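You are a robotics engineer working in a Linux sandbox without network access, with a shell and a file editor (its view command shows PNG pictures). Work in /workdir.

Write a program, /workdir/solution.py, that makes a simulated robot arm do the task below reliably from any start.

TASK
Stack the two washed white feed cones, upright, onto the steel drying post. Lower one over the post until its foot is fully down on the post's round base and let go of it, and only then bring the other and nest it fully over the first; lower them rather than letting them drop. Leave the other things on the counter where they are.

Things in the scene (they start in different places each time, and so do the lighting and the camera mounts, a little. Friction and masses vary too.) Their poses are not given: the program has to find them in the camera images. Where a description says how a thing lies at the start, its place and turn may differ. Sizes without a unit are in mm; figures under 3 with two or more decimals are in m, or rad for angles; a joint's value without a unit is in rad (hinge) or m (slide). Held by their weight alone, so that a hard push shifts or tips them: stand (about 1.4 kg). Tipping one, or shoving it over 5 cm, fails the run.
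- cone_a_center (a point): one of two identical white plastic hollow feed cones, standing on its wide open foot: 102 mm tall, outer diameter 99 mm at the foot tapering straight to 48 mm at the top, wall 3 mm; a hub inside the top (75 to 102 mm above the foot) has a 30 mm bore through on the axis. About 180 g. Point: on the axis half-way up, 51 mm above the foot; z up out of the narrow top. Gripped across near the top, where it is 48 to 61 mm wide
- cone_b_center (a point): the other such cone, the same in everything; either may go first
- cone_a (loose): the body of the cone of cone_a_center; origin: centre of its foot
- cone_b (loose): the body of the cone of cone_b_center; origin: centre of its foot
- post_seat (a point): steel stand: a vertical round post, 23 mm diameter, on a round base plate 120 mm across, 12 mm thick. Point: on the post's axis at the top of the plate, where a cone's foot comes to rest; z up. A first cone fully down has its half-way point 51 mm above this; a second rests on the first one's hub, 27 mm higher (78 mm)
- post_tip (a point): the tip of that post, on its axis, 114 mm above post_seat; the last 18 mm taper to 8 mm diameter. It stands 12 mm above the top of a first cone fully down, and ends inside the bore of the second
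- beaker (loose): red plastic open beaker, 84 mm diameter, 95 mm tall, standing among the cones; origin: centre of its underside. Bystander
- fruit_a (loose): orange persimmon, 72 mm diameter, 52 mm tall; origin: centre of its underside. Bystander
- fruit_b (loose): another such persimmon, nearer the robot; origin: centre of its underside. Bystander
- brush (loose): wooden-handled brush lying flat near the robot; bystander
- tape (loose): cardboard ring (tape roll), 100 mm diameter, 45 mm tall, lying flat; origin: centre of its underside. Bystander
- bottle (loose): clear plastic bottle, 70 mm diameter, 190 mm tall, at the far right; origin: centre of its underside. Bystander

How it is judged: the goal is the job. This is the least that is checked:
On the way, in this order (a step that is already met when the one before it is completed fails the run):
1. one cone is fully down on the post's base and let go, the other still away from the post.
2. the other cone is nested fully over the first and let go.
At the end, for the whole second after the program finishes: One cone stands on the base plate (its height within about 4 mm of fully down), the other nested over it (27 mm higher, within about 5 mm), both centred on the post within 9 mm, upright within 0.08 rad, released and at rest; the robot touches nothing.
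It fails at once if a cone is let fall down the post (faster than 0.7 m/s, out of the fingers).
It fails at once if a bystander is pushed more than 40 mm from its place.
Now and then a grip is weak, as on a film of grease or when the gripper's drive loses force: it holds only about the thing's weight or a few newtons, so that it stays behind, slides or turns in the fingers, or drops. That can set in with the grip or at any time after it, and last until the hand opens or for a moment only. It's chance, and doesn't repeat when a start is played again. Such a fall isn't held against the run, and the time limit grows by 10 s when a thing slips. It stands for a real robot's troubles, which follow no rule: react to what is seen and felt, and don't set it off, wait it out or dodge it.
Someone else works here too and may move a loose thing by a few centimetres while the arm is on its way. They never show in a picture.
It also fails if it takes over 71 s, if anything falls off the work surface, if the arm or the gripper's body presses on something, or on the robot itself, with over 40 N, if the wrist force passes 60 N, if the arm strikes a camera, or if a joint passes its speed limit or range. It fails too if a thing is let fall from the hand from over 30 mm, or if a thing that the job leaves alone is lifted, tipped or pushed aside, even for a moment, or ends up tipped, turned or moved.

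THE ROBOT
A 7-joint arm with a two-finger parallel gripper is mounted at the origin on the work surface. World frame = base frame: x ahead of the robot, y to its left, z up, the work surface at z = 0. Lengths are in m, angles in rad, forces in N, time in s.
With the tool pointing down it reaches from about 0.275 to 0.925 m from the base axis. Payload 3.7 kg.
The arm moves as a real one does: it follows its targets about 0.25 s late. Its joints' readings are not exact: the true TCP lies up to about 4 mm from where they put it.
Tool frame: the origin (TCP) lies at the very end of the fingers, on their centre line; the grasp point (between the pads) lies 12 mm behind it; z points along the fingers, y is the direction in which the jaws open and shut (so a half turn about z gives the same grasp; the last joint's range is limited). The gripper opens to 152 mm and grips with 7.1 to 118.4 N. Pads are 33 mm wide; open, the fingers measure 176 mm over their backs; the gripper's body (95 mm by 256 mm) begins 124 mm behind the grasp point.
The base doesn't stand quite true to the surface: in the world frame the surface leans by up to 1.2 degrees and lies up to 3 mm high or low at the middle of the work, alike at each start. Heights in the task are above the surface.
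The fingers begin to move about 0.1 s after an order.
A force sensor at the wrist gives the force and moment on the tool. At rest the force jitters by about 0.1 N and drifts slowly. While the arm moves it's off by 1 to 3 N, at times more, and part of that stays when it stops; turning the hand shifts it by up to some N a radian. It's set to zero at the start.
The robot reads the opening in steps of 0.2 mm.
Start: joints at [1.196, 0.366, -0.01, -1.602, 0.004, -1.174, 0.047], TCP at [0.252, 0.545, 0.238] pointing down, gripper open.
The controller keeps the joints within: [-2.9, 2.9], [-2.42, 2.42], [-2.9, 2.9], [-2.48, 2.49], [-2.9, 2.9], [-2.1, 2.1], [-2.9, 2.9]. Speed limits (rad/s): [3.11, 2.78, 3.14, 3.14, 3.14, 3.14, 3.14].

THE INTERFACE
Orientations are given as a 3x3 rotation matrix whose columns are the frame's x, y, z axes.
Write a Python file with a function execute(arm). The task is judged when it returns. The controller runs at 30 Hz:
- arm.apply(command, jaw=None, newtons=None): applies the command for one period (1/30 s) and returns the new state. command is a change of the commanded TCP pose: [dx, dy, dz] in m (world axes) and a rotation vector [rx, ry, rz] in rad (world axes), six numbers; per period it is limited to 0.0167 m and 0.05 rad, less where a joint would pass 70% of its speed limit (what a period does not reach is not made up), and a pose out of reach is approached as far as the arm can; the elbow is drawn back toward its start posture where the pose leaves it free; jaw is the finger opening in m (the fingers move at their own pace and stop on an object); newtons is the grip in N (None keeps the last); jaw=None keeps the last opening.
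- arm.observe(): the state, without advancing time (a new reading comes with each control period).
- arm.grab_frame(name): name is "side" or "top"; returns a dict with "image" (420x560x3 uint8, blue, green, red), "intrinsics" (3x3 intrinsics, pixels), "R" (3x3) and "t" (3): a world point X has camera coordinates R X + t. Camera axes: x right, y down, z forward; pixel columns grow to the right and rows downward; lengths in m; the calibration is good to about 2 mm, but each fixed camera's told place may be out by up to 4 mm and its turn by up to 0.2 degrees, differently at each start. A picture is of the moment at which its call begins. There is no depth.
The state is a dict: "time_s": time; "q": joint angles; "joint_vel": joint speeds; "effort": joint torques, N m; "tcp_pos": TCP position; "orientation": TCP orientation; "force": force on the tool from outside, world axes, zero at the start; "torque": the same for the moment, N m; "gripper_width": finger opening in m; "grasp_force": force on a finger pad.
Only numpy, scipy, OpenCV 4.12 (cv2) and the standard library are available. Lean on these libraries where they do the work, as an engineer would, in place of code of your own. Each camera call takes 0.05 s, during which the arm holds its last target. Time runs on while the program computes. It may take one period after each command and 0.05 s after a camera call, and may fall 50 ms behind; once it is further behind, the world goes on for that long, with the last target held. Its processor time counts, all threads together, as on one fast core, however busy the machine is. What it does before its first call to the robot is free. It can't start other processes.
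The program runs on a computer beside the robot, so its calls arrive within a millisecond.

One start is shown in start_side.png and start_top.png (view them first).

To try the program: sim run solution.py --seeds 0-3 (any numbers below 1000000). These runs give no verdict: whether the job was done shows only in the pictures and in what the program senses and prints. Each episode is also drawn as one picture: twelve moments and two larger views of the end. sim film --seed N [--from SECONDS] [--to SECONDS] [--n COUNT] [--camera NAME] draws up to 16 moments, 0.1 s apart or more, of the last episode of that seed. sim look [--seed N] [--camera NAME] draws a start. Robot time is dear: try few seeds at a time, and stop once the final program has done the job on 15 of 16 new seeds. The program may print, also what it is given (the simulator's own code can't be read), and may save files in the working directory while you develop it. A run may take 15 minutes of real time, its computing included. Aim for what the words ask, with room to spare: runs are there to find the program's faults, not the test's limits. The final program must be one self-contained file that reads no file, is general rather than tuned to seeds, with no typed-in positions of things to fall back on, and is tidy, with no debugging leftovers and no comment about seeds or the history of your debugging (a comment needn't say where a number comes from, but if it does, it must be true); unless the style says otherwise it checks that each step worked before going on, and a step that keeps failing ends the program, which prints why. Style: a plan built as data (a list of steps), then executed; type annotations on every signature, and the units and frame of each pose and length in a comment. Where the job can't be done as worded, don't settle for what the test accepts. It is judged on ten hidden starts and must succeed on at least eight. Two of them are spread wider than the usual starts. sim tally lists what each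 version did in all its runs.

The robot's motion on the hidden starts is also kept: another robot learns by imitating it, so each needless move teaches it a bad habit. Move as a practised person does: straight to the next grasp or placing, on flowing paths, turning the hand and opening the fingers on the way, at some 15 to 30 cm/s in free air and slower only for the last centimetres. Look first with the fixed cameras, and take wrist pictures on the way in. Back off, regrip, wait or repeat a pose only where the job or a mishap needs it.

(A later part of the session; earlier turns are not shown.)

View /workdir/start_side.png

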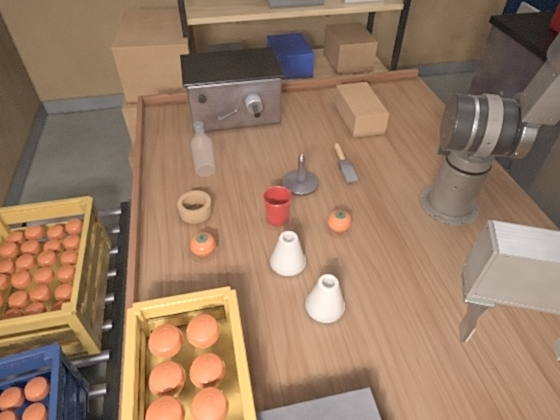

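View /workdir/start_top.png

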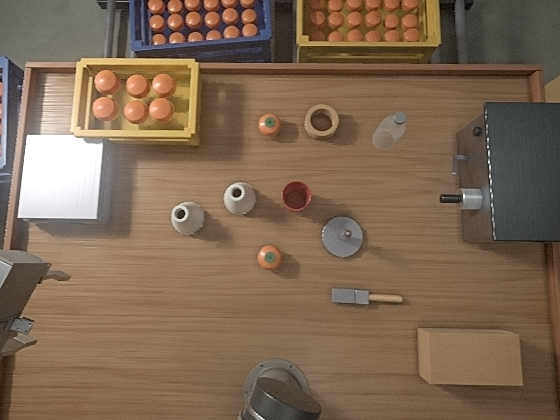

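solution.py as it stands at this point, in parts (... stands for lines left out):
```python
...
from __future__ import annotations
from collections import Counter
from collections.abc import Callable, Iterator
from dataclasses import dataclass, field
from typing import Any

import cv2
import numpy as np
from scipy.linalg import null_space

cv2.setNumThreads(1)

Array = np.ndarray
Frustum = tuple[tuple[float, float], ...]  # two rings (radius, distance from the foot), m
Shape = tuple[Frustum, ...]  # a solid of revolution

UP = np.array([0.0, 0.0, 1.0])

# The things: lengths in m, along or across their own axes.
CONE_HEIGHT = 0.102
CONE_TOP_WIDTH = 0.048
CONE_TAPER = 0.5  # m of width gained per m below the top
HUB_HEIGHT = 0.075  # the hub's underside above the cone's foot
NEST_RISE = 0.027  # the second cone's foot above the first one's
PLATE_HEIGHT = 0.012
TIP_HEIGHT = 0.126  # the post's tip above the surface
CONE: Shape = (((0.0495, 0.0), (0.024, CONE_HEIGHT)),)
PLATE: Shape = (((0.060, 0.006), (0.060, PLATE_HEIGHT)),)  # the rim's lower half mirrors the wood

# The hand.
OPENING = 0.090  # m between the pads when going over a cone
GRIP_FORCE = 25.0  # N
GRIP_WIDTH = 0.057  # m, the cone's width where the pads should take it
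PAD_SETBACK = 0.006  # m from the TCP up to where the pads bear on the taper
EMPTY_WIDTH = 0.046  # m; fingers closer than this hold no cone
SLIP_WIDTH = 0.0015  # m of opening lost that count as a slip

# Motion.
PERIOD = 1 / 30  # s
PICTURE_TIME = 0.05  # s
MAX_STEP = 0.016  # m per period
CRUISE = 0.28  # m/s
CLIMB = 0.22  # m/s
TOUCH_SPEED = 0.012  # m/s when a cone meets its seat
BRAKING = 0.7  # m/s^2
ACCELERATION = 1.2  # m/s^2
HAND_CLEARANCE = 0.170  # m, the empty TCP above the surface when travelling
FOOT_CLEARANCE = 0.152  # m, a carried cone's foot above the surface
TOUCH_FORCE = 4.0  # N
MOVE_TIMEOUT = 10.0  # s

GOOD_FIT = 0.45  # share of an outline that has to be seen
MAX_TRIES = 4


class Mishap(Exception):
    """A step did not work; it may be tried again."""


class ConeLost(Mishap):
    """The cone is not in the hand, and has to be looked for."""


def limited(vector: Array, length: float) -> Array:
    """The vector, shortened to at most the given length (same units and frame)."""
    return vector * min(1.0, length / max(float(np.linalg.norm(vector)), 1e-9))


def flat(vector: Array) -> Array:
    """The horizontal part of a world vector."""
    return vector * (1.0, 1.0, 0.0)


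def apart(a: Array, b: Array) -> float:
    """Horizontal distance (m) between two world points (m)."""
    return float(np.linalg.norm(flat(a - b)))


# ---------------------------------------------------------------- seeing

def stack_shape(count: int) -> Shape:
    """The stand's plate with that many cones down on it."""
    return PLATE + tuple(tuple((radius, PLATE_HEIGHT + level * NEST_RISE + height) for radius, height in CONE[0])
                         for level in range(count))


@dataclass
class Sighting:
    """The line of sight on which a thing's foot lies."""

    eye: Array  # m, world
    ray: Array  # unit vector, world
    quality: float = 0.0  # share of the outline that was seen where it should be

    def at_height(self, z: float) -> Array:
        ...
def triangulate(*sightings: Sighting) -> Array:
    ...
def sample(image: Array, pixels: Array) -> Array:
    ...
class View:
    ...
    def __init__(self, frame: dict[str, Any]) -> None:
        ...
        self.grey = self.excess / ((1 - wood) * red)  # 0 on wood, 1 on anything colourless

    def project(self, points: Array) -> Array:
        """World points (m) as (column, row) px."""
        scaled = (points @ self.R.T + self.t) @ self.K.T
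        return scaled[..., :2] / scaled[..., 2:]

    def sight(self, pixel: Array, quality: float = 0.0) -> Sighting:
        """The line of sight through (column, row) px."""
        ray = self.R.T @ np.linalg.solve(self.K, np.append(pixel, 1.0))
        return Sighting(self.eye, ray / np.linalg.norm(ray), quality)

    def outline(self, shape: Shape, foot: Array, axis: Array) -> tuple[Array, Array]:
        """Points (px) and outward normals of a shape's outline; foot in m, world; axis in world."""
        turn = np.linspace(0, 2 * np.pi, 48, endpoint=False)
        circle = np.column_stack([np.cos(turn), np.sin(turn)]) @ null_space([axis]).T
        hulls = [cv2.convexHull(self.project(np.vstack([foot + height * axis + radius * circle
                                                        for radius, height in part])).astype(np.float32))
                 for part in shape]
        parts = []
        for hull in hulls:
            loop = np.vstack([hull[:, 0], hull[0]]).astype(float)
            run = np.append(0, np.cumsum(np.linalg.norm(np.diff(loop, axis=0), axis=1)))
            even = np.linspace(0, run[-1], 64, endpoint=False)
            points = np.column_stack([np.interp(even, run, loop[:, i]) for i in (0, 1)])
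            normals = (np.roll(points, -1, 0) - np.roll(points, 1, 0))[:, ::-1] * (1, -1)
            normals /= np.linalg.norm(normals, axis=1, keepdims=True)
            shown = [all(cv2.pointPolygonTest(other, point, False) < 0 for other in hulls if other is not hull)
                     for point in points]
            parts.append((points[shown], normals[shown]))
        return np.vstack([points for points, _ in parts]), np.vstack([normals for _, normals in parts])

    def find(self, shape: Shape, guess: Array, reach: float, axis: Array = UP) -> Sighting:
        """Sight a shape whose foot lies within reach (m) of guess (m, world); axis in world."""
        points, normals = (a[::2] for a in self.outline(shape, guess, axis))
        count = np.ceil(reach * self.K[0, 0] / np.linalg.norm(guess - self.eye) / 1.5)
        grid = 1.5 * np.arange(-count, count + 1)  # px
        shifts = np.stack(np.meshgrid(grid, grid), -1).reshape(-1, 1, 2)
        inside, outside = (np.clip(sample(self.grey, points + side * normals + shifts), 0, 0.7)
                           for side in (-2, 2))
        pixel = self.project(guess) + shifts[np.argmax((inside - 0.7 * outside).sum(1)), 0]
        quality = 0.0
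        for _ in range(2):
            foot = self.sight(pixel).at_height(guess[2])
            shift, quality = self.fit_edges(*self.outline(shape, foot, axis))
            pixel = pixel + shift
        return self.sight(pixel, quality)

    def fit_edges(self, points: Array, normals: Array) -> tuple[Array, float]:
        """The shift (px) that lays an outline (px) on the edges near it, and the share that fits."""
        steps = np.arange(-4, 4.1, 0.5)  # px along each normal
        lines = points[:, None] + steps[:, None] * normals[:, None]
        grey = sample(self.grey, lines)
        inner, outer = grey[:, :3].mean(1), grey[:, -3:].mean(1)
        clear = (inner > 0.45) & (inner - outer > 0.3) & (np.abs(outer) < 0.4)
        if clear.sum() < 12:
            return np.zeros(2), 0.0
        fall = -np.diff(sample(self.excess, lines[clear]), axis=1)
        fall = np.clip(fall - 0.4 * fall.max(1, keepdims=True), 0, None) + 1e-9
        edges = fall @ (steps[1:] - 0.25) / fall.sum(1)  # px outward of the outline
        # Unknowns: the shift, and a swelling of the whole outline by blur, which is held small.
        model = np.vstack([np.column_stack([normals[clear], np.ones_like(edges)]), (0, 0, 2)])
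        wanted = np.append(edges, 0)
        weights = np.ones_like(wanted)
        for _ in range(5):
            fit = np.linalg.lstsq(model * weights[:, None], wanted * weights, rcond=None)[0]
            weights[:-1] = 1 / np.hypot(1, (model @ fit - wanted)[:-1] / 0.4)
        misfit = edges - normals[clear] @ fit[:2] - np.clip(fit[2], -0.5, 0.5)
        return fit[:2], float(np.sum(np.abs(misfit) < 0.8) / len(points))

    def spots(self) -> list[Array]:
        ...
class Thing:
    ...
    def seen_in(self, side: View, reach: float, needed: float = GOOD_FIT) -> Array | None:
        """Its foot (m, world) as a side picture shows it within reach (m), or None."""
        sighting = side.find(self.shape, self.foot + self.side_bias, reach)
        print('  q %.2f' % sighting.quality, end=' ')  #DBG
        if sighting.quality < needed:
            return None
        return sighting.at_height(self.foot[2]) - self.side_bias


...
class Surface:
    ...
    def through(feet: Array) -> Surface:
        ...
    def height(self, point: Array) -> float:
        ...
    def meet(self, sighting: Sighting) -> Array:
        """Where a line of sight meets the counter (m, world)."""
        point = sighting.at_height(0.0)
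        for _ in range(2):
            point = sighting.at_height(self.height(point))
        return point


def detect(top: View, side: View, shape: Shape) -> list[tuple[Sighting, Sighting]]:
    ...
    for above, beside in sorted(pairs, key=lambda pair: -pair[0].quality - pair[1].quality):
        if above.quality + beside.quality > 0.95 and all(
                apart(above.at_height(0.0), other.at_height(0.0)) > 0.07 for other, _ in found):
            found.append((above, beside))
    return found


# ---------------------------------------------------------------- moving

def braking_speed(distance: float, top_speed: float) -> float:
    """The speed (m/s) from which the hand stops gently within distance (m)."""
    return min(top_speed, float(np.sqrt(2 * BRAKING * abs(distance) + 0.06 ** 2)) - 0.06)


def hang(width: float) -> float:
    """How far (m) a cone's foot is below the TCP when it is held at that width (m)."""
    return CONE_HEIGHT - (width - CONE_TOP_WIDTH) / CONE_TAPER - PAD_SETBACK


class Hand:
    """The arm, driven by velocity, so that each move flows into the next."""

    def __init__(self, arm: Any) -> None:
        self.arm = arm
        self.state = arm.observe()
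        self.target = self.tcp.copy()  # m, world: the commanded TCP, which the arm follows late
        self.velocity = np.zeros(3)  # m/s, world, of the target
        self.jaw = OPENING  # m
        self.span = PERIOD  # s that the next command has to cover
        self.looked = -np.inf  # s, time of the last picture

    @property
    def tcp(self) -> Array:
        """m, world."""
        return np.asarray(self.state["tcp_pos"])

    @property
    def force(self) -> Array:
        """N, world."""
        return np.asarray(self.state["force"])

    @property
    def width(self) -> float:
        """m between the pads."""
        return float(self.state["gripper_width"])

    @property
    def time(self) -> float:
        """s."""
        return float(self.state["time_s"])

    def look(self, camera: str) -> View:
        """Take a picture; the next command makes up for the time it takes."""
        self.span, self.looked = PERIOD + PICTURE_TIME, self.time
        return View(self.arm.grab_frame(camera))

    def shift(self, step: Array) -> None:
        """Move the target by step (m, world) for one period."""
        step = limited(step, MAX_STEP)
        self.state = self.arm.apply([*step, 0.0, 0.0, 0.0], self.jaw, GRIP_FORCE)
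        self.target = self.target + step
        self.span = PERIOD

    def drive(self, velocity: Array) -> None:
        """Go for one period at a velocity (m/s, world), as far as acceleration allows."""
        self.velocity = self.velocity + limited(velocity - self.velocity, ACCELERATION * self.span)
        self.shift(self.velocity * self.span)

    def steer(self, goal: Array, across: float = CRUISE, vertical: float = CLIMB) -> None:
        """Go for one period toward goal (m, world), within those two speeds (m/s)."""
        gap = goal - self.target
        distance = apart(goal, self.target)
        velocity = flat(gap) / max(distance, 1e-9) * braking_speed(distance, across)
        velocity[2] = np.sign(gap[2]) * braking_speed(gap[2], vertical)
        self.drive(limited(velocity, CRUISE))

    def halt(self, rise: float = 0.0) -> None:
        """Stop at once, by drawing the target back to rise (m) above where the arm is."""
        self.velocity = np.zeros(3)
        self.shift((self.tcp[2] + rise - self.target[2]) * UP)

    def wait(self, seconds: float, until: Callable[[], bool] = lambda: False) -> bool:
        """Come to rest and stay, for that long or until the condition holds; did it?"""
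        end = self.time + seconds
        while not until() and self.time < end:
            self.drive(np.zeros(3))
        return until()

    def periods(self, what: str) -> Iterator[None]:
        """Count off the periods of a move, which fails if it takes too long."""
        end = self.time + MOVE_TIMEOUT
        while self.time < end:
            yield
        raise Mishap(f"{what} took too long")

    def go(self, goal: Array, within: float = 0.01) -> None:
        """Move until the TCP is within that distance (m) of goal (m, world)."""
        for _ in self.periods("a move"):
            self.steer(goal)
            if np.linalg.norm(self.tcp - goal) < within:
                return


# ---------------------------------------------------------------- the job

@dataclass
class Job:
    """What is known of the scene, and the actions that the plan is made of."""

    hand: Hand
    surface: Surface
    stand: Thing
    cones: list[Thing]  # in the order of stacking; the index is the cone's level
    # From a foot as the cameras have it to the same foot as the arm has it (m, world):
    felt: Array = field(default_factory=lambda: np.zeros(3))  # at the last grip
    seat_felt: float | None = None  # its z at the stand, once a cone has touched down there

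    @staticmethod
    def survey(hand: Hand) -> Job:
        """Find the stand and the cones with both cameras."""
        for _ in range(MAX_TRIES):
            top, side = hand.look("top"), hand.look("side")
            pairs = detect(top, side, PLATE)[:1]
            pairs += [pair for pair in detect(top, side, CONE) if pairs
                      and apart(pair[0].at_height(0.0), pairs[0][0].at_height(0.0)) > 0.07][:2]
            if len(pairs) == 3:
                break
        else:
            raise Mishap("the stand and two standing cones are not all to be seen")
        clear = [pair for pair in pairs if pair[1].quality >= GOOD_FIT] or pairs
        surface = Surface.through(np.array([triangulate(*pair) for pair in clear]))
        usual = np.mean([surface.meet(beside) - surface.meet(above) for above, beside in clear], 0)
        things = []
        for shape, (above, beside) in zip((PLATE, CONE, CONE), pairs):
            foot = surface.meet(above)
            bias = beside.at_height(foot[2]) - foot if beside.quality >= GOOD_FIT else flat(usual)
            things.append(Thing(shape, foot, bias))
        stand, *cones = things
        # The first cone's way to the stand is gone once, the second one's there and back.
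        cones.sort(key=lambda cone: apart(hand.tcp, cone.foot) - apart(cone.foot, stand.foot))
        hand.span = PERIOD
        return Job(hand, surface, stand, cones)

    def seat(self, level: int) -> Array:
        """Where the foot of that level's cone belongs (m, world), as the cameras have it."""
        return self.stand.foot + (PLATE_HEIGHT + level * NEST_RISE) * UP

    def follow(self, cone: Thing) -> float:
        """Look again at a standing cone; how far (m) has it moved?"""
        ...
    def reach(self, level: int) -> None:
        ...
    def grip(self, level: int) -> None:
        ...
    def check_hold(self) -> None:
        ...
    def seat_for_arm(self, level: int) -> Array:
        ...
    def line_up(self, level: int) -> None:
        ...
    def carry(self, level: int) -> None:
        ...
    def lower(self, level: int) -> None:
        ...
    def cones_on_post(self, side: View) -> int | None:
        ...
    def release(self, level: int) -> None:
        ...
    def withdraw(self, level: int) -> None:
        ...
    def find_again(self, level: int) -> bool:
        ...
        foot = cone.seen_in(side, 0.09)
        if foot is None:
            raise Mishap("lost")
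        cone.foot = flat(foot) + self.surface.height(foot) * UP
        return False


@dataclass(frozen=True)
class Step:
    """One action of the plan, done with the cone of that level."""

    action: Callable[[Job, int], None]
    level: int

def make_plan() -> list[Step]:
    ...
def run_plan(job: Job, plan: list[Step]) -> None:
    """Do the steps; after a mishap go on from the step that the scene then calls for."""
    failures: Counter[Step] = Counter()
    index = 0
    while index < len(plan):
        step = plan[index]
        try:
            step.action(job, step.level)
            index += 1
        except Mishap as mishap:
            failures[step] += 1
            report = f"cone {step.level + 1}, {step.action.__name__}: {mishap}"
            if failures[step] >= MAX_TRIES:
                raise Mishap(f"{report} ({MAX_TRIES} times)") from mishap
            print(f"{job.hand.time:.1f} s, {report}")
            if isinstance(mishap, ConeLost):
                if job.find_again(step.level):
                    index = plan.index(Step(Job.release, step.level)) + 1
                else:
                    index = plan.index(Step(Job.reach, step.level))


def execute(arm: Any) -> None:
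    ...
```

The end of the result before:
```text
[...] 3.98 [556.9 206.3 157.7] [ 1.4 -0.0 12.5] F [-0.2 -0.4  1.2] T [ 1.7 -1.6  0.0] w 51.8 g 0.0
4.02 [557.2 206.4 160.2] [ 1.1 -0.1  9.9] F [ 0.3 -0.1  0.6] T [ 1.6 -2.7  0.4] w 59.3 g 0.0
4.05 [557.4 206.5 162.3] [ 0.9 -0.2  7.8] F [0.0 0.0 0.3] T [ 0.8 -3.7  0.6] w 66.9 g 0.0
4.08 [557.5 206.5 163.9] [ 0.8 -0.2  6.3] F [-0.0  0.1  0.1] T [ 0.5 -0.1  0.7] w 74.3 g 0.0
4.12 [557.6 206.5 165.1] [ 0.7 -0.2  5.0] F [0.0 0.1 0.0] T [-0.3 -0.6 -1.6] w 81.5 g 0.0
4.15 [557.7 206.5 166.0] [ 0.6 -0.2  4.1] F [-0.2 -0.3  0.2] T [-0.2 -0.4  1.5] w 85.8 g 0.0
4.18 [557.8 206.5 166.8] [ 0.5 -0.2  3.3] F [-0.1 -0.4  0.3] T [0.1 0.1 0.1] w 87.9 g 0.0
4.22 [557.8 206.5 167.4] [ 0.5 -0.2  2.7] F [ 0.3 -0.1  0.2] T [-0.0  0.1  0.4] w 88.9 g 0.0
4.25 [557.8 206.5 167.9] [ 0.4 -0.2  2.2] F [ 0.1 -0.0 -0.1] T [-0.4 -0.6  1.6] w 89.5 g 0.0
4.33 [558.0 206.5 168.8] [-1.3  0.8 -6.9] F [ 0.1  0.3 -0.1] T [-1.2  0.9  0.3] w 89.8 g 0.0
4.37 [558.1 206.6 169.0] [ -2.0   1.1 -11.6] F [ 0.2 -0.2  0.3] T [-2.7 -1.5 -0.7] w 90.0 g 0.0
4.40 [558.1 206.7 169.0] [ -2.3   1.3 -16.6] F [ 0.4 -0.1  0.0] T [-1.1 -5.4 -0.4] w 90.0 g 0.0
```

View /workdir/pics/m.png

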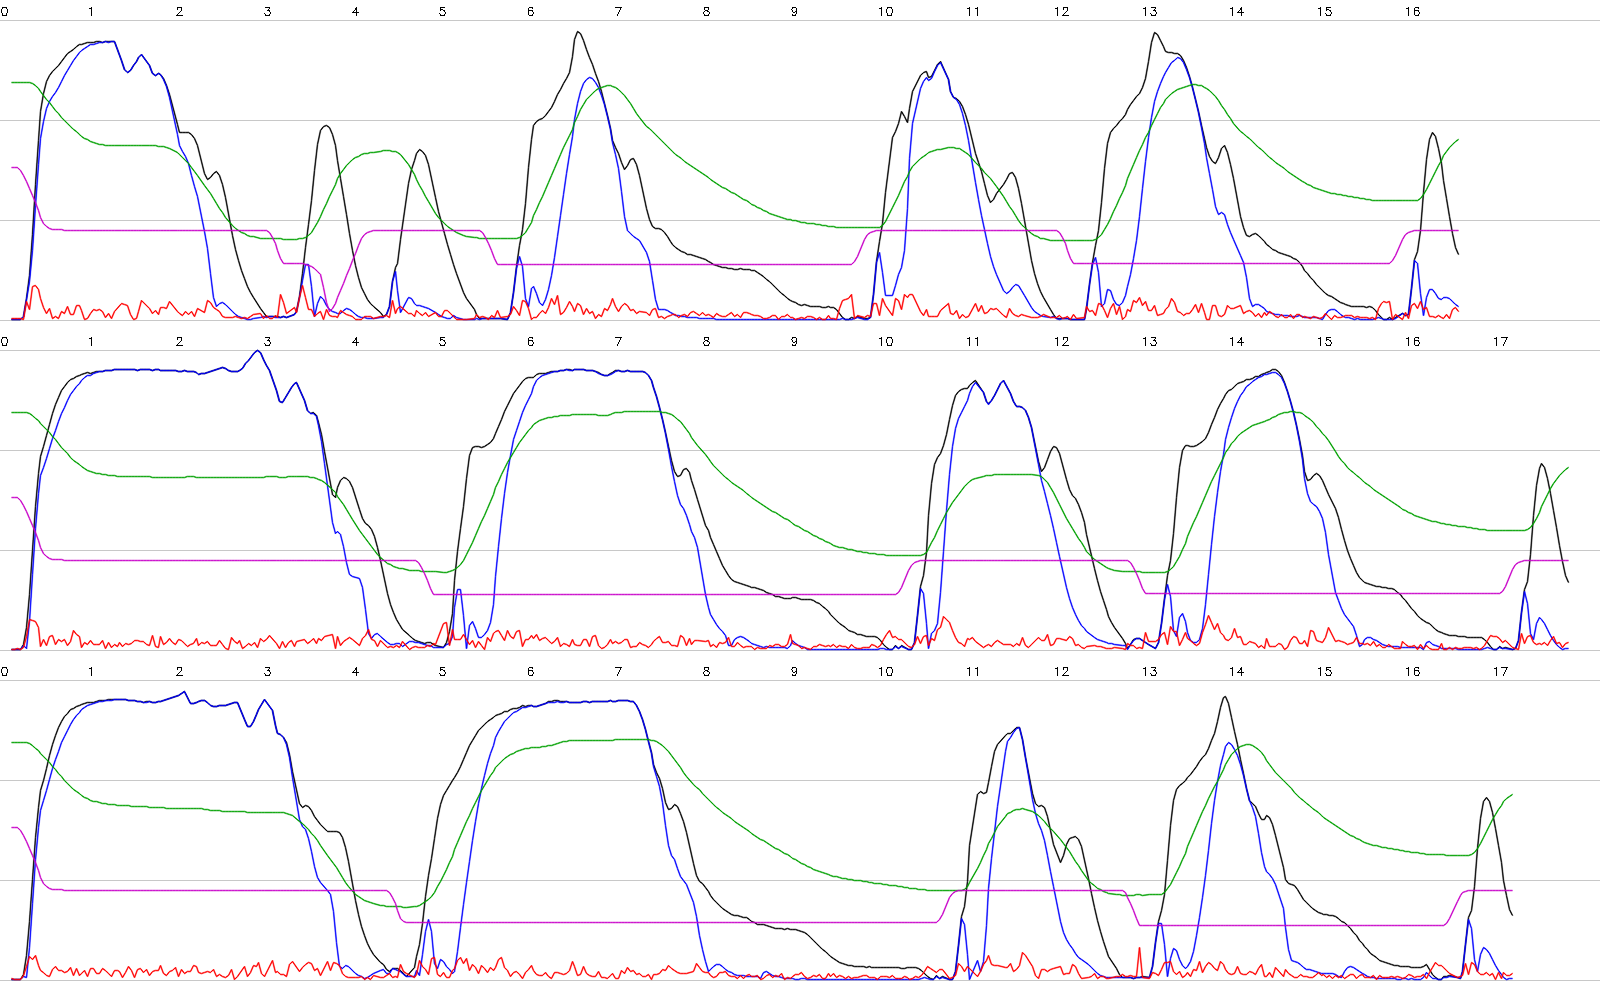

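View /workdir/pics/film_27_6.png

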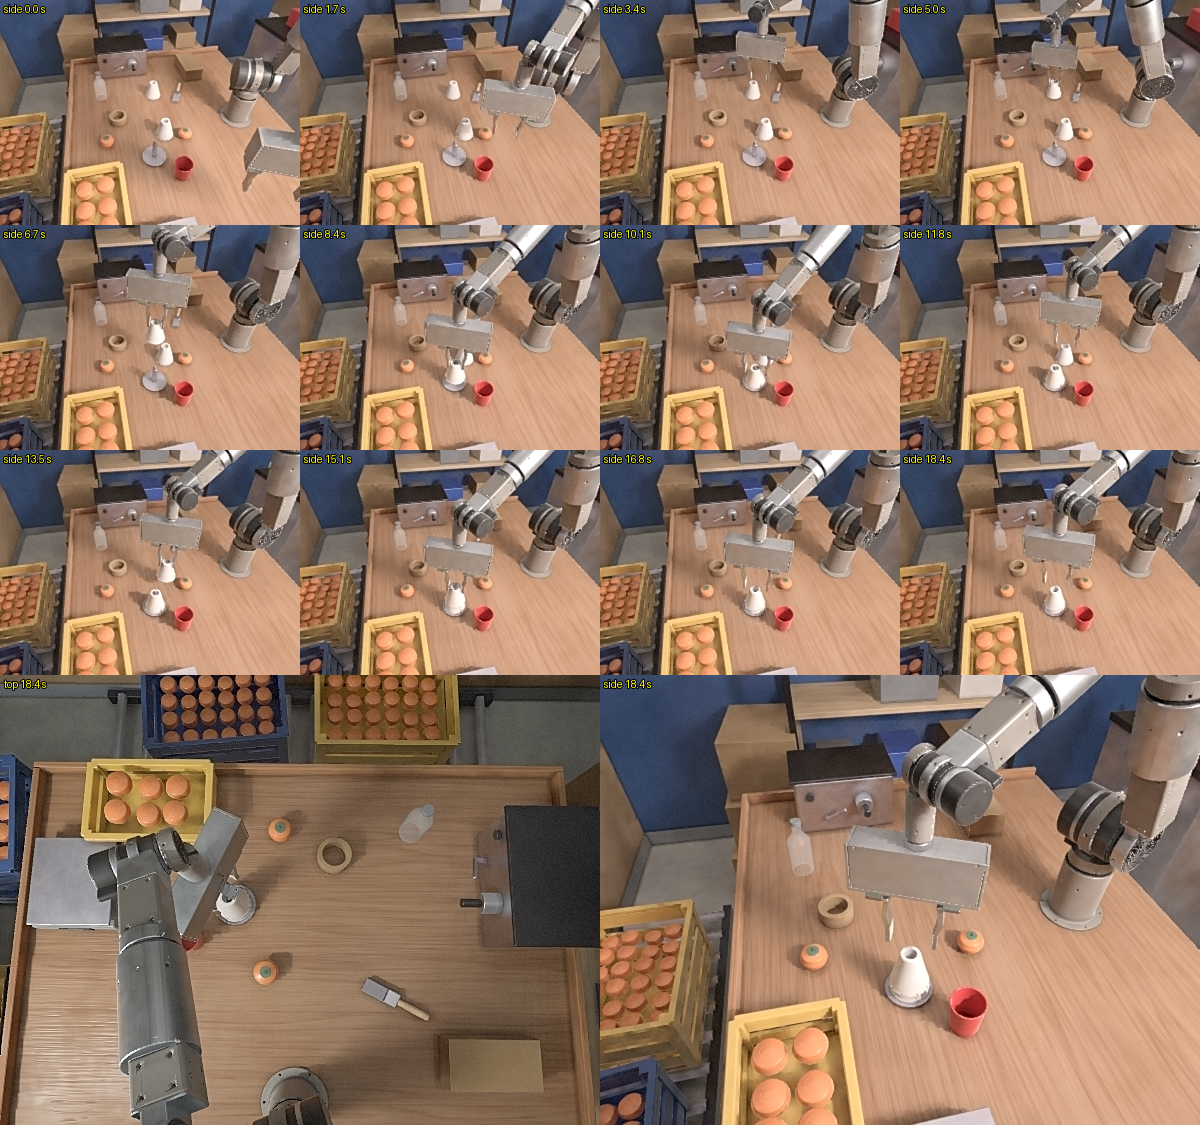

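```bash
cd /workdir; cp solution.py v1.py; python3 - <<'E'
s=open('solution.py').read()
def rep(a,b):
    global s
    assert s.count(a)==1,(s.count(a),a)
    s=s.replace(a,b)
def between(a,b,new):
    global s
    i=s.index(a); j=s.index(b,i) if b else len(s); s=s[:i]+new+s[j:]
rep("from scipy.linalg import null_space\n","from scipy.linalg import null_space\nfrom scipy.spatial.transform import Rotation\n")
rep("CONE_TOP_WIDTH = 0.048\n","CONE_RADIUS = 0.0495  # at the foot\nCONE_TOP_WIDTH = 0.048\n")
rep("CONE: Shape = (((0.0495, 0.0), (0.024, CONE_HEIGHT)),)","LYING_TILT = np.pi / 2 + np.arctan(CONE_TAPER / 2)  # rad from upright, of a cone on its side\nCONE: Shape = (((CONE_RADIUS, 0.0), (CONE_TOP_WIDTH / 2, CONE_HEIGHT)),)")
between("# The hand.","# Motion.",'''# The hand.
OPENING = 0.090  # m between the pads when going over a cone
SHUT = 0.038  # m; narrower than a cone, but fingers that lose one stay clear of the post
GRIP_FORCE = 25.0  # N
FIRM_FORCE = 50.0  # N, once a cone has started to slide
GRIP_WIDTH = 0.057  # m, the cone's width where the pads should take it
PAD_SETBACK = 0.006  # m from the TCP up to where the pads bear on the taper
EMPTY_WIDTH = 0.046  # m; fingers closer than this hold no cone
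SLIP_WIDTH = 0.0015  # m of opening lost that count as a slip
PICK_TILT = 0.6  # rad, the most the hand leans to take a fallen cone
STAND_TILT = 0.75  # rad, the most it leans the other way to stand that cone up

''')
rep("BRAKING = 0.7","TURN_SPEED = 1.0  # rad/s\nBRAKING = 0.7")
rep('''class ConeLost(Mishap):
    """The cone is not in the hand, and has to be looked for."""
''','''class ConeLost(Mishap):
    """The cone is not in the hand, and has to be looked for."""


class ConeFell(ConeLost):
    """As ConeLost, and it may not be upright any more."""
''')
rep('''# ---------------------------------------------------------------- seeing
''','''def leaning(yaw: float, tilt: float) -> Array:
    """The world unit vector that leans by tilt (rad) from upright toward heading yaw (rad from x)."""
    return np.array([np.sin(tilt) * np.cos(yaw), np.sin(tilt) * np.sin(yaw), np.cos(tilt)])


# ---------------------------------------------------------------- seeing
''')
rep('''    quality: float = 0.0  # share of the outline that was seen where it should be
''','''    fits: Array  # for each point of the outline, whether an edge was seen there

    @property
    def quality(self) -> float:
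        """The share of the outline that was seen."""
        return float(np.mean(self.fits))
''')
rep('''    def sight(self, pixel: Array, quality: float = 0.0) -> Sighting:''','''    def sight(self, pixel: Array, fits: Array = np.zeros(1, bool)) -> Sighting:''')
rep("ray / np.linalg.norm(ray), quality)","ray / np.linalg.norm(ray), fits)")
rep('''        quality = 0.0
        for _ in range(2):''','''        for _ in range(2):''')
rep("shift, quality = self.fit_edges","shift, fits = self.fit_edges")
rep("return self.sight(pixel, quality)","return self.sight(pixel, fits)")
rep('''-> tuple[Array, float]:
        """The shift (px) that lays an outline (px) on the edges near it, and the share that fits."""''','''-> tuple[Array, Array]:
        """The shift (px) that lays an outline (px) on the edges near it, and which points fit."""''')
rep("return np.zeros(2), 0.0","return np.zeros(2), np.zeros_like(clear)")
rep("        return fit[:2], float(np.sum(np.abs(misfit) < 0.8) / len(points))","        clear[clear] = np.abs(misfit) < 0.8\n        return fit[:2], clear")
rep('''less foot

''','''less foot
    yaw: float = 0.0  # rad from world x: the way it leans
    tilt: float = 0.0  # rad from upright

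''')
rep("side.find(self.shape, self.foot + self.side_bias, reach)","side.find(self.shape, self.foot + self.side_bias, reach, leaning(self.yaw, self.tilt))")
rep('''# ---------------------------------------------------------------- moving
''','''def fit_fallen(top: View, side: View, surface: Surface, spot: Array, side_bias: Array) -> tuple[float, Thing]:
    """The cone, upright, leaning or lying, that best explains a spot (m, world), and its score (0 to 2)."""
    def attempt(yaw: float, tilt: float) -> tuple[float, Thing]:
        axis = leaning(yaw, tilt)
        z = surface.height(spot) + CONE_RADIUS * np.sin(tilt)  # m, world, with the rim on the counter
        guess = top.sight(top.project(spot + 0.02 * UP)).at_height(z) - 0.03 * flat(axis)
        above = top.find(CONE, guess, 0.025, axis)
        foot = above.at_height(z)
        beside = side.find(CONE, foot + side_bias, 0.008, axis)
        agree = apart(beside.at_height(z), foot + side_bias) < 0.015
        return above.quality + beside.quality * agree, Thing(CONE, foot, side_bias, yaw, tilt)

    upright = attempt(0.0, 0.0)
    if upright[0] > 1.55:
        return upright
    turns = np.linspace(-np.pi, np.pi, 12, endpoint=False)
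    best = max((attempt(yaw, tilt) for tilt in (0.17, 0.45, LYING_TILT) for yaw in turns), key=lambda a: a[0])
    best = max((attempt(best[1].yaw + turn, best[1].tilt) for turn in np.linspace(-0.24, 0.24, 7)),
               key=lambda a: a[0])
    return upright if upright[0] > best[0] - 0.1 else best


# ---------------------------------------------------------------- moving
''')
between("class Hand:","    @property\n    def tcp",'''def attitude(yaw: float, tilt: float) -> Rotation:
    """Tool frame in world, for a hand leaning by tilt (rad) toward yaw (rad), jaws across that way."""
    jaws, fingers = np.array([np.sin(yaw), -np.cos(yaw), 0.0]), -leaning(yaw, tilt)
    return Rotation.from_matrix(np.column_stack([np.cross(jaws, fingers), jaws, fingers]))


class Hand:
    """The arm, driven by velocity, so that each move flows into the next."""

    def __init__(self, arm: Any) -> None:
        self.arm = arm
        self.state = arm.observe()
        self.home = self.tcp.copy()  # m, world: out of both cameras' way
        self.target = self.tcp.copy()  # m, world: the commanded TCP, which the arm follows late
        self.velocity = np.zeros(3)  # m/s, world, of the target
        self.rotation = Rotation.from_matrix(self.state["orientation"])  # commanded, tool in world
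        # (yaw, tilt) in rad, as for attitude(). As it starts, the side camera sees between the fingers.
        heading = self.rotation.as_matrix()[:, 0]
        self.upright = np.array([np.arctan2(heading[1], heading[0]), 0.0])
        self.lean = self.wanted_lean = self.upright
        self.jaw = OPENING  # m
        self.newtons = GRIP_FORCE
        self.span = PERIOD  # s that the next command has to cover
        self.looked = -np.inf  # s, time of the last picture

''')
rep('''    @property
    def time(self)''','''    @property
    def squeeze(self) -> float:
        """N on a pad."""
        return float(self.state["grasp_force"])

    @property
    def turned(self) -> bool:
        """Has the hand been sent all the way to the wanted lean?"""
        return bool(np.linalg.norm(self.wanted_lean - self.lean) < 0.05)

    @property
    def time(self)''')
between("    def shift(self","    def drive(",'''    def shift(self, step: Array) -> None:
        """For one period move the target by step (m, world), and turn toward the wanted lean."""
        step = limited(step, MAX_STEP)
        self.lean = self.lean + limited(0.2 * (self.wanted_lean - self.lean), TURN_SPEED * PERIOD)
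        turn = limited((attitude(*self.lean) * self.rotation.inv()).as_rotvec(), 0.045)
        self.state = self.arm.apply([*step, *turn], self.jaw, self.newtons)
        self.target = self.target + step
        self.rotation = Rotation.from_rotvec(turn) * self.rotation
        self.span = PERIOD

''')
between("    def halt(self","    def wait(",'''    def halt(self, rise: float = 0.0) -> None:
        """Stop rising or sinking at once, by drawing the target back to rise (m) above the TCP."""
        z = self.tcp[2] + rise
        self.velocity = flat(self.velocity)
        while abs(z - self.target[2]) > 1e-4:
            self.shift((z - self.target[2]) * UP)

    def settle(self) -> None:
        """Come to rest, and take the pose reached as the commanded one, in case it fell short."""
        self.wait(0.7)
        self.target = self.tcp.copy()
        self.rotation = Rotation.from_matrix(self.state["orientation"])

''')
rep('''        """Move until the TCP is within that distance (m) of goal (m, world)."""''','''        """Move until the hand is turned and the TCP within that distance (m) of goal (m, world)."""''')
rep("            if np.linalg.norm(self.tcp - goal) < within:","            if self.turned and np.linalg.norm(self.tcp - goal) < within:")
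rep('''        # The first cone's way to the stand is gone once, the second one's there and back.
        cones.sort(key=lambda cone: apart(hand.tcp, cone.foot) - apart(cone.foot, stand.foot))
''','''        cones.sort(key=lambda cone: apart(hand.tcp, cone.foot))
''')
rep('''once a cone has touched down there
''','''once a cone has touched down there
    held_width: float = 0.0  # m, the opening when the cone was gripped
''')
between("    def seat(self","@dataclass(frozen=True)",'''    # -- what is known

    def seat(self, level: int) -> Array:
        """Where the foot of that level's cone belongs (m, world), as the cameras have it."""
        return self.stand.foot + (PLATE_HEIGHT + level * NEST_RISE) * UP

    def arm_seat(self, level: int) -> Array:
        """The same seat (m, world) as the arm has it."""
        seat = self.seat(level) + self.felt
        if self.seat_felt is not None:
            seat[2] += self.seat_felt - self.felt[2]
        return seat

    def over(self, point: Array, height: float) -> Array:
        """The point (m, world) height (m) above the counter, plumb with a world point (m)."""
        return flat(point) + (self.surface.height(point) + height) * UP

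    def is_other(self, level: int, foot: Array) -> bool:
        """Is a foot (m, world) that of the stand or of a cone still to come, not of this cone?"""
        return any(apart(foot, thing.foot) < 0.04 for thing in [self.stand, *self.cones[level + 1:]])

    # -- looking

    def follow(self, level: int, side: View, reach: float = 0.06) -> float | None:
        """Update a cone on the counter from a side picture; how far (m) it moved, None if unseen."""
        cone = self.cones[level]
        foot = cone.seen_in(side, reach)
        print(*(("follow %.2f" % self.hand.time, None if foot is None else np.round((foot - cone.foot) * 1e3, 1), np.round((self.hand.tcp - cone.foot) * 1e3), "\\n") if foot is None or apart(foot, cone.foot) > 0.002 else ()), end="")  #DBG
        if foot is None or self.is_other(level, foot):
            return None
        moved = apart(foot, cone.foot)
        cone.foot = self.over(foot, CONE_RADIUS * np.sin(cone.tilt))
        return moved

    def follow_stand(self, level: int, side: View) -> None:
        """Update the stand from a side picture, if it has clearly been moved."""
        self.stand.shape = stack_shape(level)
        foot = self.stand.seen_in(side, 0.05, 0.6)
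        if foot is not None and apart(foot, self.stand.foot) > 0.008:
            print("STAND MOVED", foot - self.stand.foot)  #DBG
            self.stand.foot, self.seat_felt = self.over(foot, 0.0), None

    def cones_on_post(self, side: View) -> int | None:
        """How many cones a side picture shows down on the post; None if it does not tell."""
        guess = self.stand.foot + self.stand.side_bias
        sightings = [side.find(stack_shape(count), guess, 0.003) for count in range(3)]
        seen = [s.fits.sum() * (apart(s.at_height(guess[2]), guess) < 0.01) for s in sightings]
        print("on post", np.array(seen))  #DBG
        count = int(np.argmax(seen))
        return count if seen[count] and sightings[count].quality >= GOOD_FIT else None

    def line_up(self, level: int, in_depth: bool = False) -> bool:
        """Correct the aim from the held cone as the side camera sees it; was it seen?

        Along that camera's view the picture is less sure than the grip, so it counts only if asked for.
        """
        hand = self.hand
        foot = hand.tcp - hang(hand.width) * UP - self.arm_seat(level) + self.seat(level)  # m, world
        side = hand.look("side")
        seen = Thing(CONE, foot, self.stand.side_bias).seen_in(side, 0.015, 0.3)
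        if seen is None:
            return False
        across = np.cross(UP, foot - side.eye)
        across /= np.linalg.norm(across)
        error = foot - seen
        sideways = across * (across @ error)
        along = error - sideways
        self.felt = self.felt + sideways + along - limited(along, 0.0 if in_depth else 0.006)
        print("line_up %.2f" % hand.time, np.round((foot - seen) * 1e3, 1), round(across @ (foot - seen) * 1e3, 1), np.round((foot - self.seat(level)) * 1e3))  #DBG
        return True

    # -- feeling

    def check_hold(self, level: int) -> bool:
        """Fail if the cone has left the fingers; grip harder and say False if the grip is failing."""
        hand, cone = self.hand, self.cones[level]
        if hand.width < EMPTY_WIDTH:
            foot = hand.tcp - hang(CONE_TOP_WIDTH) * UP - self.felt
            cone.foot = self.over(foot + 0.2 * hand.velocity, 0.0)
            kind = ConeFell if foot[2] - cone.foot[2] > 0.03 else ConeLost
            raise kind("the cone slipped out of the fingers")
        sound = hand.width > self.held_width - SLIP_WIDTH and hand.squeeze > 0.5 * GRIP_FORCE
        if not sound:
            if hand.newtons != FIRM_FORCE: print("WEAK %.2f" % hand.time, hand.width, hand.squeeze)  #DBG
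            hand.newtons = FIRM_FORCE
        return sound

    def set_down(self, level: int, floor: float) -> None:
        """Sink until the held cone is felt to land, as expected at TCP height floor (m, world), and let go."""
        hand = self.hand
        free_force = hand.force[2]
        for _ in hand.periods("setting the cone down"):
            self.check_hold(level)
            if hand.force[2] - free_force > TOUCH_FORCE or hand.tcp[2] < floor - 0.03:
                break
            speed = np.interp(hand.target[2] - floor, (0.005, 0.04), (1.5 * TOUCH_SPEED, 0.1))
            hand.drive(-speed * UP)
        hand.halt(0.001)
        self.open_fingers()

    def open_fingers(self) -> None:
        """Open the fingers, and wait until they are off the cone."""
        hand = self.hand
        hand.jaw, hand.newtons = OPENING, GRIP_FORCE
        free = min(hand.width + 0.004, OPENING - 0.002)
        if not hand.wait(1.0, lambda: hand.width > free):
            raise Mishap("the fingers did not open")

    # -- the steps of the plan

    def grasp_pose(self, level: int) -> tuple[Array, Array]:
        """The TCP (m, world) and the hand's (yaw, tilt) (rad) for gripping a cone near its top."""
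        cone = self.cones[level]
        axis = leaning(cone.yaw, cone.tilt)
        if cone.tilt == 0.0:
            return cone.foot + self.felt + hang(GRIP_WIDTH) * axis, self.hand.upright
        # Of the two equal grasps take the one nearer the middle of the last joint's range.
        bearing = np.arctan2(cone.foot[1], cone.foot[0])
        yaw = bearing + (cone.yaw - bearing + np.pi / 2) % np.pi - np.pi / 2
        tilt = min(cone.tilt, PICK_TILT) * np.sign(np.cos(yaw - cone.yaw))
        if cone.tilt <= PICK_TILT:
            return cone.foot + self.felt + hang(GRIP_WIDTH) * axis, np.array([yaw, tilt])
        return cone.foot + self.felt + 0.085 * axis - 0.012 * leaning(yaw, tilt), np.array([yaw, tilt])

    def reach(self, level: int) -> None:
        """Bring the open fingers down around a cone, watching in case it is moved."""
        hand = self.hand
        hand.jaw, hand.newtons = OPENING, GRIP_FORCE
        free_force = hand.force
        for _ in hand.periods("reaching the cone"):
            goal, lean = self.grasp_pose(level)
            ground = self.surface.height(hand.target)
            high = np.interp(hand.target[2] - ground, (0.115, 0.16), (0.0, 1.0))  # 1 if clear of things
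            if high > 0.5:
                hand.wanted_lean = lean
            # A funnel: the nearer the hand is to being over the cone, the lower it may go.
            distance = apart(goal, hand.target)
            z = np.interp(distance, (0.004, 0.012, 0.06), (goal[2], ground + 0.125, ground + HAND_CLEARANCE))
            if np.linalg.norm(lean - hand.lean) > 0.1:
                z = ground + HAND_CLEARANCE
            hand.steer(flat(goal) + z * UP, max(CRUISE * high, 0.04 * (distance < 0.012)),
                       SINK if z < hand.target[2] else CLIMB)
            if np.linalg.norm(hand.force - free_force) > 12.0:
                hand.halt(0.01)
                raise ConeFell("the hand met something on the way to the cone")
            left = np.linalg.norm(hand.tcp - goal)
            if left < 0.005 or (left < 0.25 and hand.time - hand.looked > 0.3):
                moved = self.follow(level, hand.look("side"))
                if left < 0.005 and (moved or 0.0) < 0.005:
                    return

    def grip(self, level: int) -> None:
        """Close on the cone, and learn from it how the arm and the cameras differ."""
        hand, cone = self.hand, self.cones[level]
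        hand.jaw = SHUT
        hand.halt()
        firm = hand.wait(0.7, lambda: hand.squeeze > 0.7 * GRIP_FORCE)
        hand.drive(np.zeros(3))
        print("grip %.2f" % hand.time, hand.width, hand.squeeze, np.round(hand.force, 1), np.round((hand.tcp - cone.foot) * 1e3, 1))  #DBG
        if not CONE_TOP_WIDTH + 0.002 < hand.width < 0.075:
            raise ConeFell(f"the fingers closed to {hand.width * 1000:.0f} mm, not on the cone's top")
        if not firm:
            raise ConeLost("the grip is weak")
        self.held_width = hand.width
        if cone.tilt > PICK_TILT:
            self.stand_up(level)
            raise ConeFell("the cone lay on its side and has been stood up")
        side = hand.look("side")
        self.follow(level, side, 0.02)
        self.follow_stand(level, side)
        if cone.tilt == 0.0:
            self.felt = hand.tcp - hang(hand.width) * UP - cone.foot
        print("felt", np.round(self.felt * 1e3, 1))  #DBG

    def stand_up(self, level: int) -> None:
        """Turn a cone gripped on its side until it is near upright, and set it down where it lay."""
        hand, cone = self.hand, self.cones[level]
        hand.newtons = FIRM_FORCE
        middle = cone.foot + self.felt + 0.03 * leaning(cone.yaw, cone.tilt)  # m, world
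        hand.go(self.over(hand.target, 0.16), 0.04)
        yaw, tilt = hand.lean
        hand.wanted_lean = np.array([yaw, -np.sign(tilt) * STAND_TILT])
        hand.go(self.over(middle, 0.16))
        hand.settle()
        hand.look("side"); hand.look("top")  #DBG
        self.set_down(level, self.surface.height(middle) + self.felt[2] + 0.09)
        hand.wait(0.5)

    def carry(self, level: int) -> None:
        """Lift the cone, swing it over the stand and start it down around the post."""
        hand = self.hand
        start = hand.target - hang(hand.width) * UP  # m, world: the foot before the lift
        for _ in hand.periods("carrying the cone"):
            if not self.check_hold(level) and apart(start, hand.target) < 0.015:
                self.put_back(level, start)
                raise ConeLost("the grip gave way in the lift")
            seat = self.arm_seat(level)
            ground = seat[2] - PLATE_HEIGHT - level * NEST_RISE
            distance = apart(seat, hand.target)
            cruise = max(ground, start[2]) + FOOT_CLEARANCE
            z = np.interp(distance, (0.004, 0.012, 0.04), (ground + 0.085, ground + 0.12, cruise))
            high = np.interp(hand.target[2] - hang(hand.width) - start[2], (0.06, 0.13), (0.0, 1.0))
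            if high > 0.0:
                hand.wanted_lean = hand.upright
            if not hand.turned:
                z = cruise
            near = distance < 0.04
            hand.steer(flat(seat) + (z + hang(hand.width)) * UP, CRUISE * max(high, near), SINK if near else CLIMB)
            if hand.turned and apart(seat, hand.tcp) < 0.012:
                return

    def put_back(self, level: int, start: Array) -> None:
        """Break off a lift, and leave the cone with its foot back at start (m, world)."""
        hand = self.hand
        hand.halt()
        hand.wait(0.3, lambda: hand.width < EMPTY_WIDTH)
        self.check_hold(level)
        if hand.tcp[2] - hang(hand.width) > start[2] + 0.004:
            self.set_down(level, start[2] + hang(hand.width))

    def lower(self, level: int) -> None:
        """Lower the cone until it is felt on its seat, giving way sideways to the post."""
        hand = self.hand
        entry = TIP_HEIGHT - HUB_HEIGHT - PLATE_HEIGHT - level * NEST_RISE  # m above the seat
        doubt = 0.006 if self.seat_felt is None else 0.0035  # m, in the seat's height
        free_force = hand.force  # N, world: what is felt with the cone hanging free
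        lined_up = False
        for _ in hand.periods("lowering the cone"):
            self.check_hold(level)
            seat = self.arm_seat(level)
            above = hand.tcp[2] - hang(hand.width) - seat[2]
            push = hand.force - free_force
            if push[2] > TOUCH_FORCE:
                break
            if above < -0.016:
                raise ConeFell("nothing was felt where the seat should be")
            if above > entry + 0.005:
                free_force = free_force + 0.25 * push
                lined_up = lined_up or (hand.time - hand.looked > 0.2 and self.line_up(level))
            else:
                give = flat(push) - limited(flat(push), 0.7)
                self.felt = self.felt + limited(0.008 * give, 0.015) * PERIOD
            ahead = hand.target[2] - hang(hand.width) - seat[2]  # m, where the cone is being sent
            speed = min(np.interp(ahead - doubt, (0.0, 0.015, 0.05), (TOUCH_SPEED, 0.06, SINK)),
                        np.interp(ahead - entry, (0.005, 0.035), (0.05, SINK)))
            hand.steer(flat(seat) + (hand.target[2] - 0.1) * UP, 0.05, speed)
        hand.halt(0.001)
        print("touch %.2f" % hand.time, round(above * 1e3, 1), np.round(push, 1), np.round(self.felt * 1e3, 1), hand.width)  #DBG
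        if above > 2 * doubt:
            hand.go(seat + (entry + 0.035 + hang(hand.width)) * UP, 0.005)
            self.line_up(level, in_depth=True)
            raise Mishap(f"the cone stuck {above * 1000:.0f} mm above its seat")
        self.seat_felt = seat[2] + above - self.seat(level)[2]

    def release(self, level: int) -> None:
        """Let go, and check that the cone is left on its seat."""
        self.open_fingers()
        if self.cones_on_post(self.hand.look("side")) not in (level + 1, None):
            raise ConeFell("the cone is not seen on its seat")

    def withdraw(self, level: int) -> None:
        """Raise the hand clear of the stack."""
        top = self.seat(level)[2] + CONE_HEIGHT  # m, world
        self.hand.go(flat(self.hand.target) + max(top + 0.05, self.hand.target[2]) * UP)

    # -- after a mishap

    def find_again(self, level: int, fell: bool) -> bool:
        """Find a cone that is not in the hand; True if it has come down on its seat."""
        hand, cone = self.hand, self.cones[level]
        hand.jaw, hand.newtons = OPENING, GRIP_FORCE
        hand.halt()
        hand.wait(0.7 if fell else 0.4)
        side = hand.look("side")
        if apart(hand.tcp, self.stand.foot) < 0.15 and self.cones_on_post(side) == level + 1:
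            return True
        if not fell and cone.tilt == 0.0 and self.follow(level, side) is not None:
            return False
        # Back away, a stretch at a time, until both cameras show how the cone lies.
        hand.go(flat(hand.target) + hand.home[2] * UP, 0.05)
        hand.wanted_lean = hand.upright
        for _ in range(6):
            hand.go(hand.target + limited(hand.home - hand.target, 0.25), 0.02)
            top, side = hand.look("top"), hand.look("side")
            if self.cones_on_post(side) == level + 1:
                return True
            spots = sorted((spot for spot in top.spots() if not self.is_other(level, spot)),
                           key=lambda spot: apart(spot, cone.foot))
            for spot in spots[:3]:
                score, found = fit_fallen(top, side, self.surface, spot, cone.side_bias)
                print("fallen %.1f" % hand.time, np.round(spot, 3), round(score, 2), np.round(found.foot, 3), round(found.yaw, 2), round(found.tilt, 2))  #DBG
                if score > 1.05:
                    self.cones[level] = found
                    return False
        raise Mishap(f"cone {level + 1} is nowhere to be seen in a pose it can be taken from")


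''')
rep("TOUCH_SPEED = 0.012","SINK = 0.15  # m/s\nTOUCH_SPEED = 0.012")
rep("job.find_again(step.level)","job.find_again(step.level, isinstance(mishap, ConeFell))")
open('solution.py','w').write(s)
E
cat > t4.py <<'E'
import pickle,glob,io,contextlib
from solution import *
class A:
    def __init__(s,fr,st): s.fr=fr; s.st=st
    def observe(s): return s.st
    def grab_frame(s,n): return s.fr[n]
for f in sorted(glob.glob('data/run*'))[4:]:
    log,fr=pickle.load(open(f,'rb'))
    job=Job.survey(Hand(A({n:F for t,n,F,k in fr[:2]},log[0][3])))
    b=io.StringIO()
    with contextlib.redirect_stdout(b):
        r=[job.cones_on_post(View(F)) for t,n,F,k in fr if n=='side']
    print(b.getvalue().replace('on post','').replace('\n',''));print(r)
E
python3 t4.py
```

```text
 [60 52 47] [60 52 47] [61 52 47] [60 52 47] [61 52 47] [60 52 47] [60 52 47] [60 52 47] [49 49 47] [45 58 46] [51 69 47] [51 69 47] [51 69 47] [51 69 47] [51 69 47] [51 68 47] [51 69 47] [46 46 45] [44 46 61] [43 42 72]
[0, 0, 0, 0, 0, 0, 0, 0, 0, 1, 1, 1, 1, 1, 1, 1, 1, 0, 2, 2]
 [60 50 46] [60 50 46] [60 50 45] [61 50 46] [61 50 46] [61 50 46] [61 50 46] [61 50 46] [50 50 46] [42 52 44] [41 59 37] [40 60 34] [44 61 39] [40 61 36] [39 60 32] [40 60 34] [40 61 35] [38 39 36] [39 40 57] [37 35 69]
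[0, 0, 0, 0, 0, 0, 0, 0, 0, 1, 1, 1, 1, 1, 1, 1, 1, 1, 2, 2]
 [61 49 45] [60 49 45] [61 49 43] [61 49 43] [61 49 44] [61 49 43] [61 49 43] [61 49 43] [61 49 43] [52 50 46] [42 59 44] [45 63 43] [48 65 44] [46 64 44] [47 64 44] [48 64 44] [47 64 44] [48 64 44] [48 51 45] [40 43 66] [40 38 76]
[0, 0, 0, 0, 0, 0, 0, 0, 0, 0, 1, 1, 1, 1, 1, 1, 1, 1, 1, 2, 2]
 [58 49 45] [58 47 44] [56 47 44] [56 46 44] [56 47 44] [56 48 44] [55 46 44] [58 46 44] [57 47 43] [57 47 44] [57 47 44] [57 47 43] [58 47 43] [57 47 43] [46 47 46] [32 48 28] [33 57 39] [37 60 18] [37 59 16] [33 58 13] [33 57 15] [37 58 15] [35 58 15] [36 59 25] [30 31 34] [35 30 54] [32 31 68]
[0, 0, 0, 0, 0, 0, 0, 0, 0, 0, 0, 0, 0, 0, 1, 1, 1, 1, 1, 1, 1, 1, 1, 1, None, 2, 2]
 [62 50 46] [62 50 46] [62 50 46] [62 50 46] [62 50 46] [62 50 46] [62 50 46] [62 50 46] [51 52 50] [43 46 43] [42 50 43] [42 52 42] [41 45 44] [39 48 44] [39 44 46] [41 43 46] [39 44 46] [38 44 45] [38 44 46] [44 44 47] [35 39 54] [35 36 60]
[0, 0, 0, 0, 0, 0, 0, 0, 1, 1, 1, 1, 1, 1, 2, 2, 2, 2, 2, 2, 2, 2]
 [62 51 48] [60 51 48] [60 51 48] [61 51 49] [61 51 48] [61 51 48] [61 51 48] [61 51 48] [48 48 48] [41 55 43] [41 58 44] [41 58 44] [42 58 44] [43 58 43] [42 58 47] [42 58 47] [42 58 47] [39 39 40] [39 39 54] [39 41 64]
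[0, 0, 0, 0, 0, 0, 0, 0, 0, 1, 1, 1, 1, 1, 1, 1, 1, 2, 2, 2]
 [61 51 46] [61 51 46] [61 51 46] [61 51 46] [61 51 46] [61 51 46] [61 51 46] [61 51 46] [49 49 48] [48 56 50] [47 65 45] [49 68 46] [48 69 45] [48 68 46] [49 69 46] [49 69 46] [49 68 46] [46 46 45] [42 42 55] [42 44 63]
[0, 0, 0, 0, 0, 0, 0, 0, 0, 1, 1, 1, 1, 1, 1, 1, 1, 0, 2, 2]
 [62 53 47] [61 53 47] [61 53 47] [61 53 47] [61 53 47] [60 53 47] [61 53 47] [60 53 47] [49 49 49] [45 60 45] [45 56 43] [48 63 46] [49 64 46] [47 64 45] [49 62 46] [49 61 46] [48 62 45] [47 47 47] [42 40 60] [43 40 67]
[0, 0, 0, 0, 0, 0, 0, 0, 0, 1, 1, 1, 1, 1, 1, 1, 1, 0, 2, 2]
```

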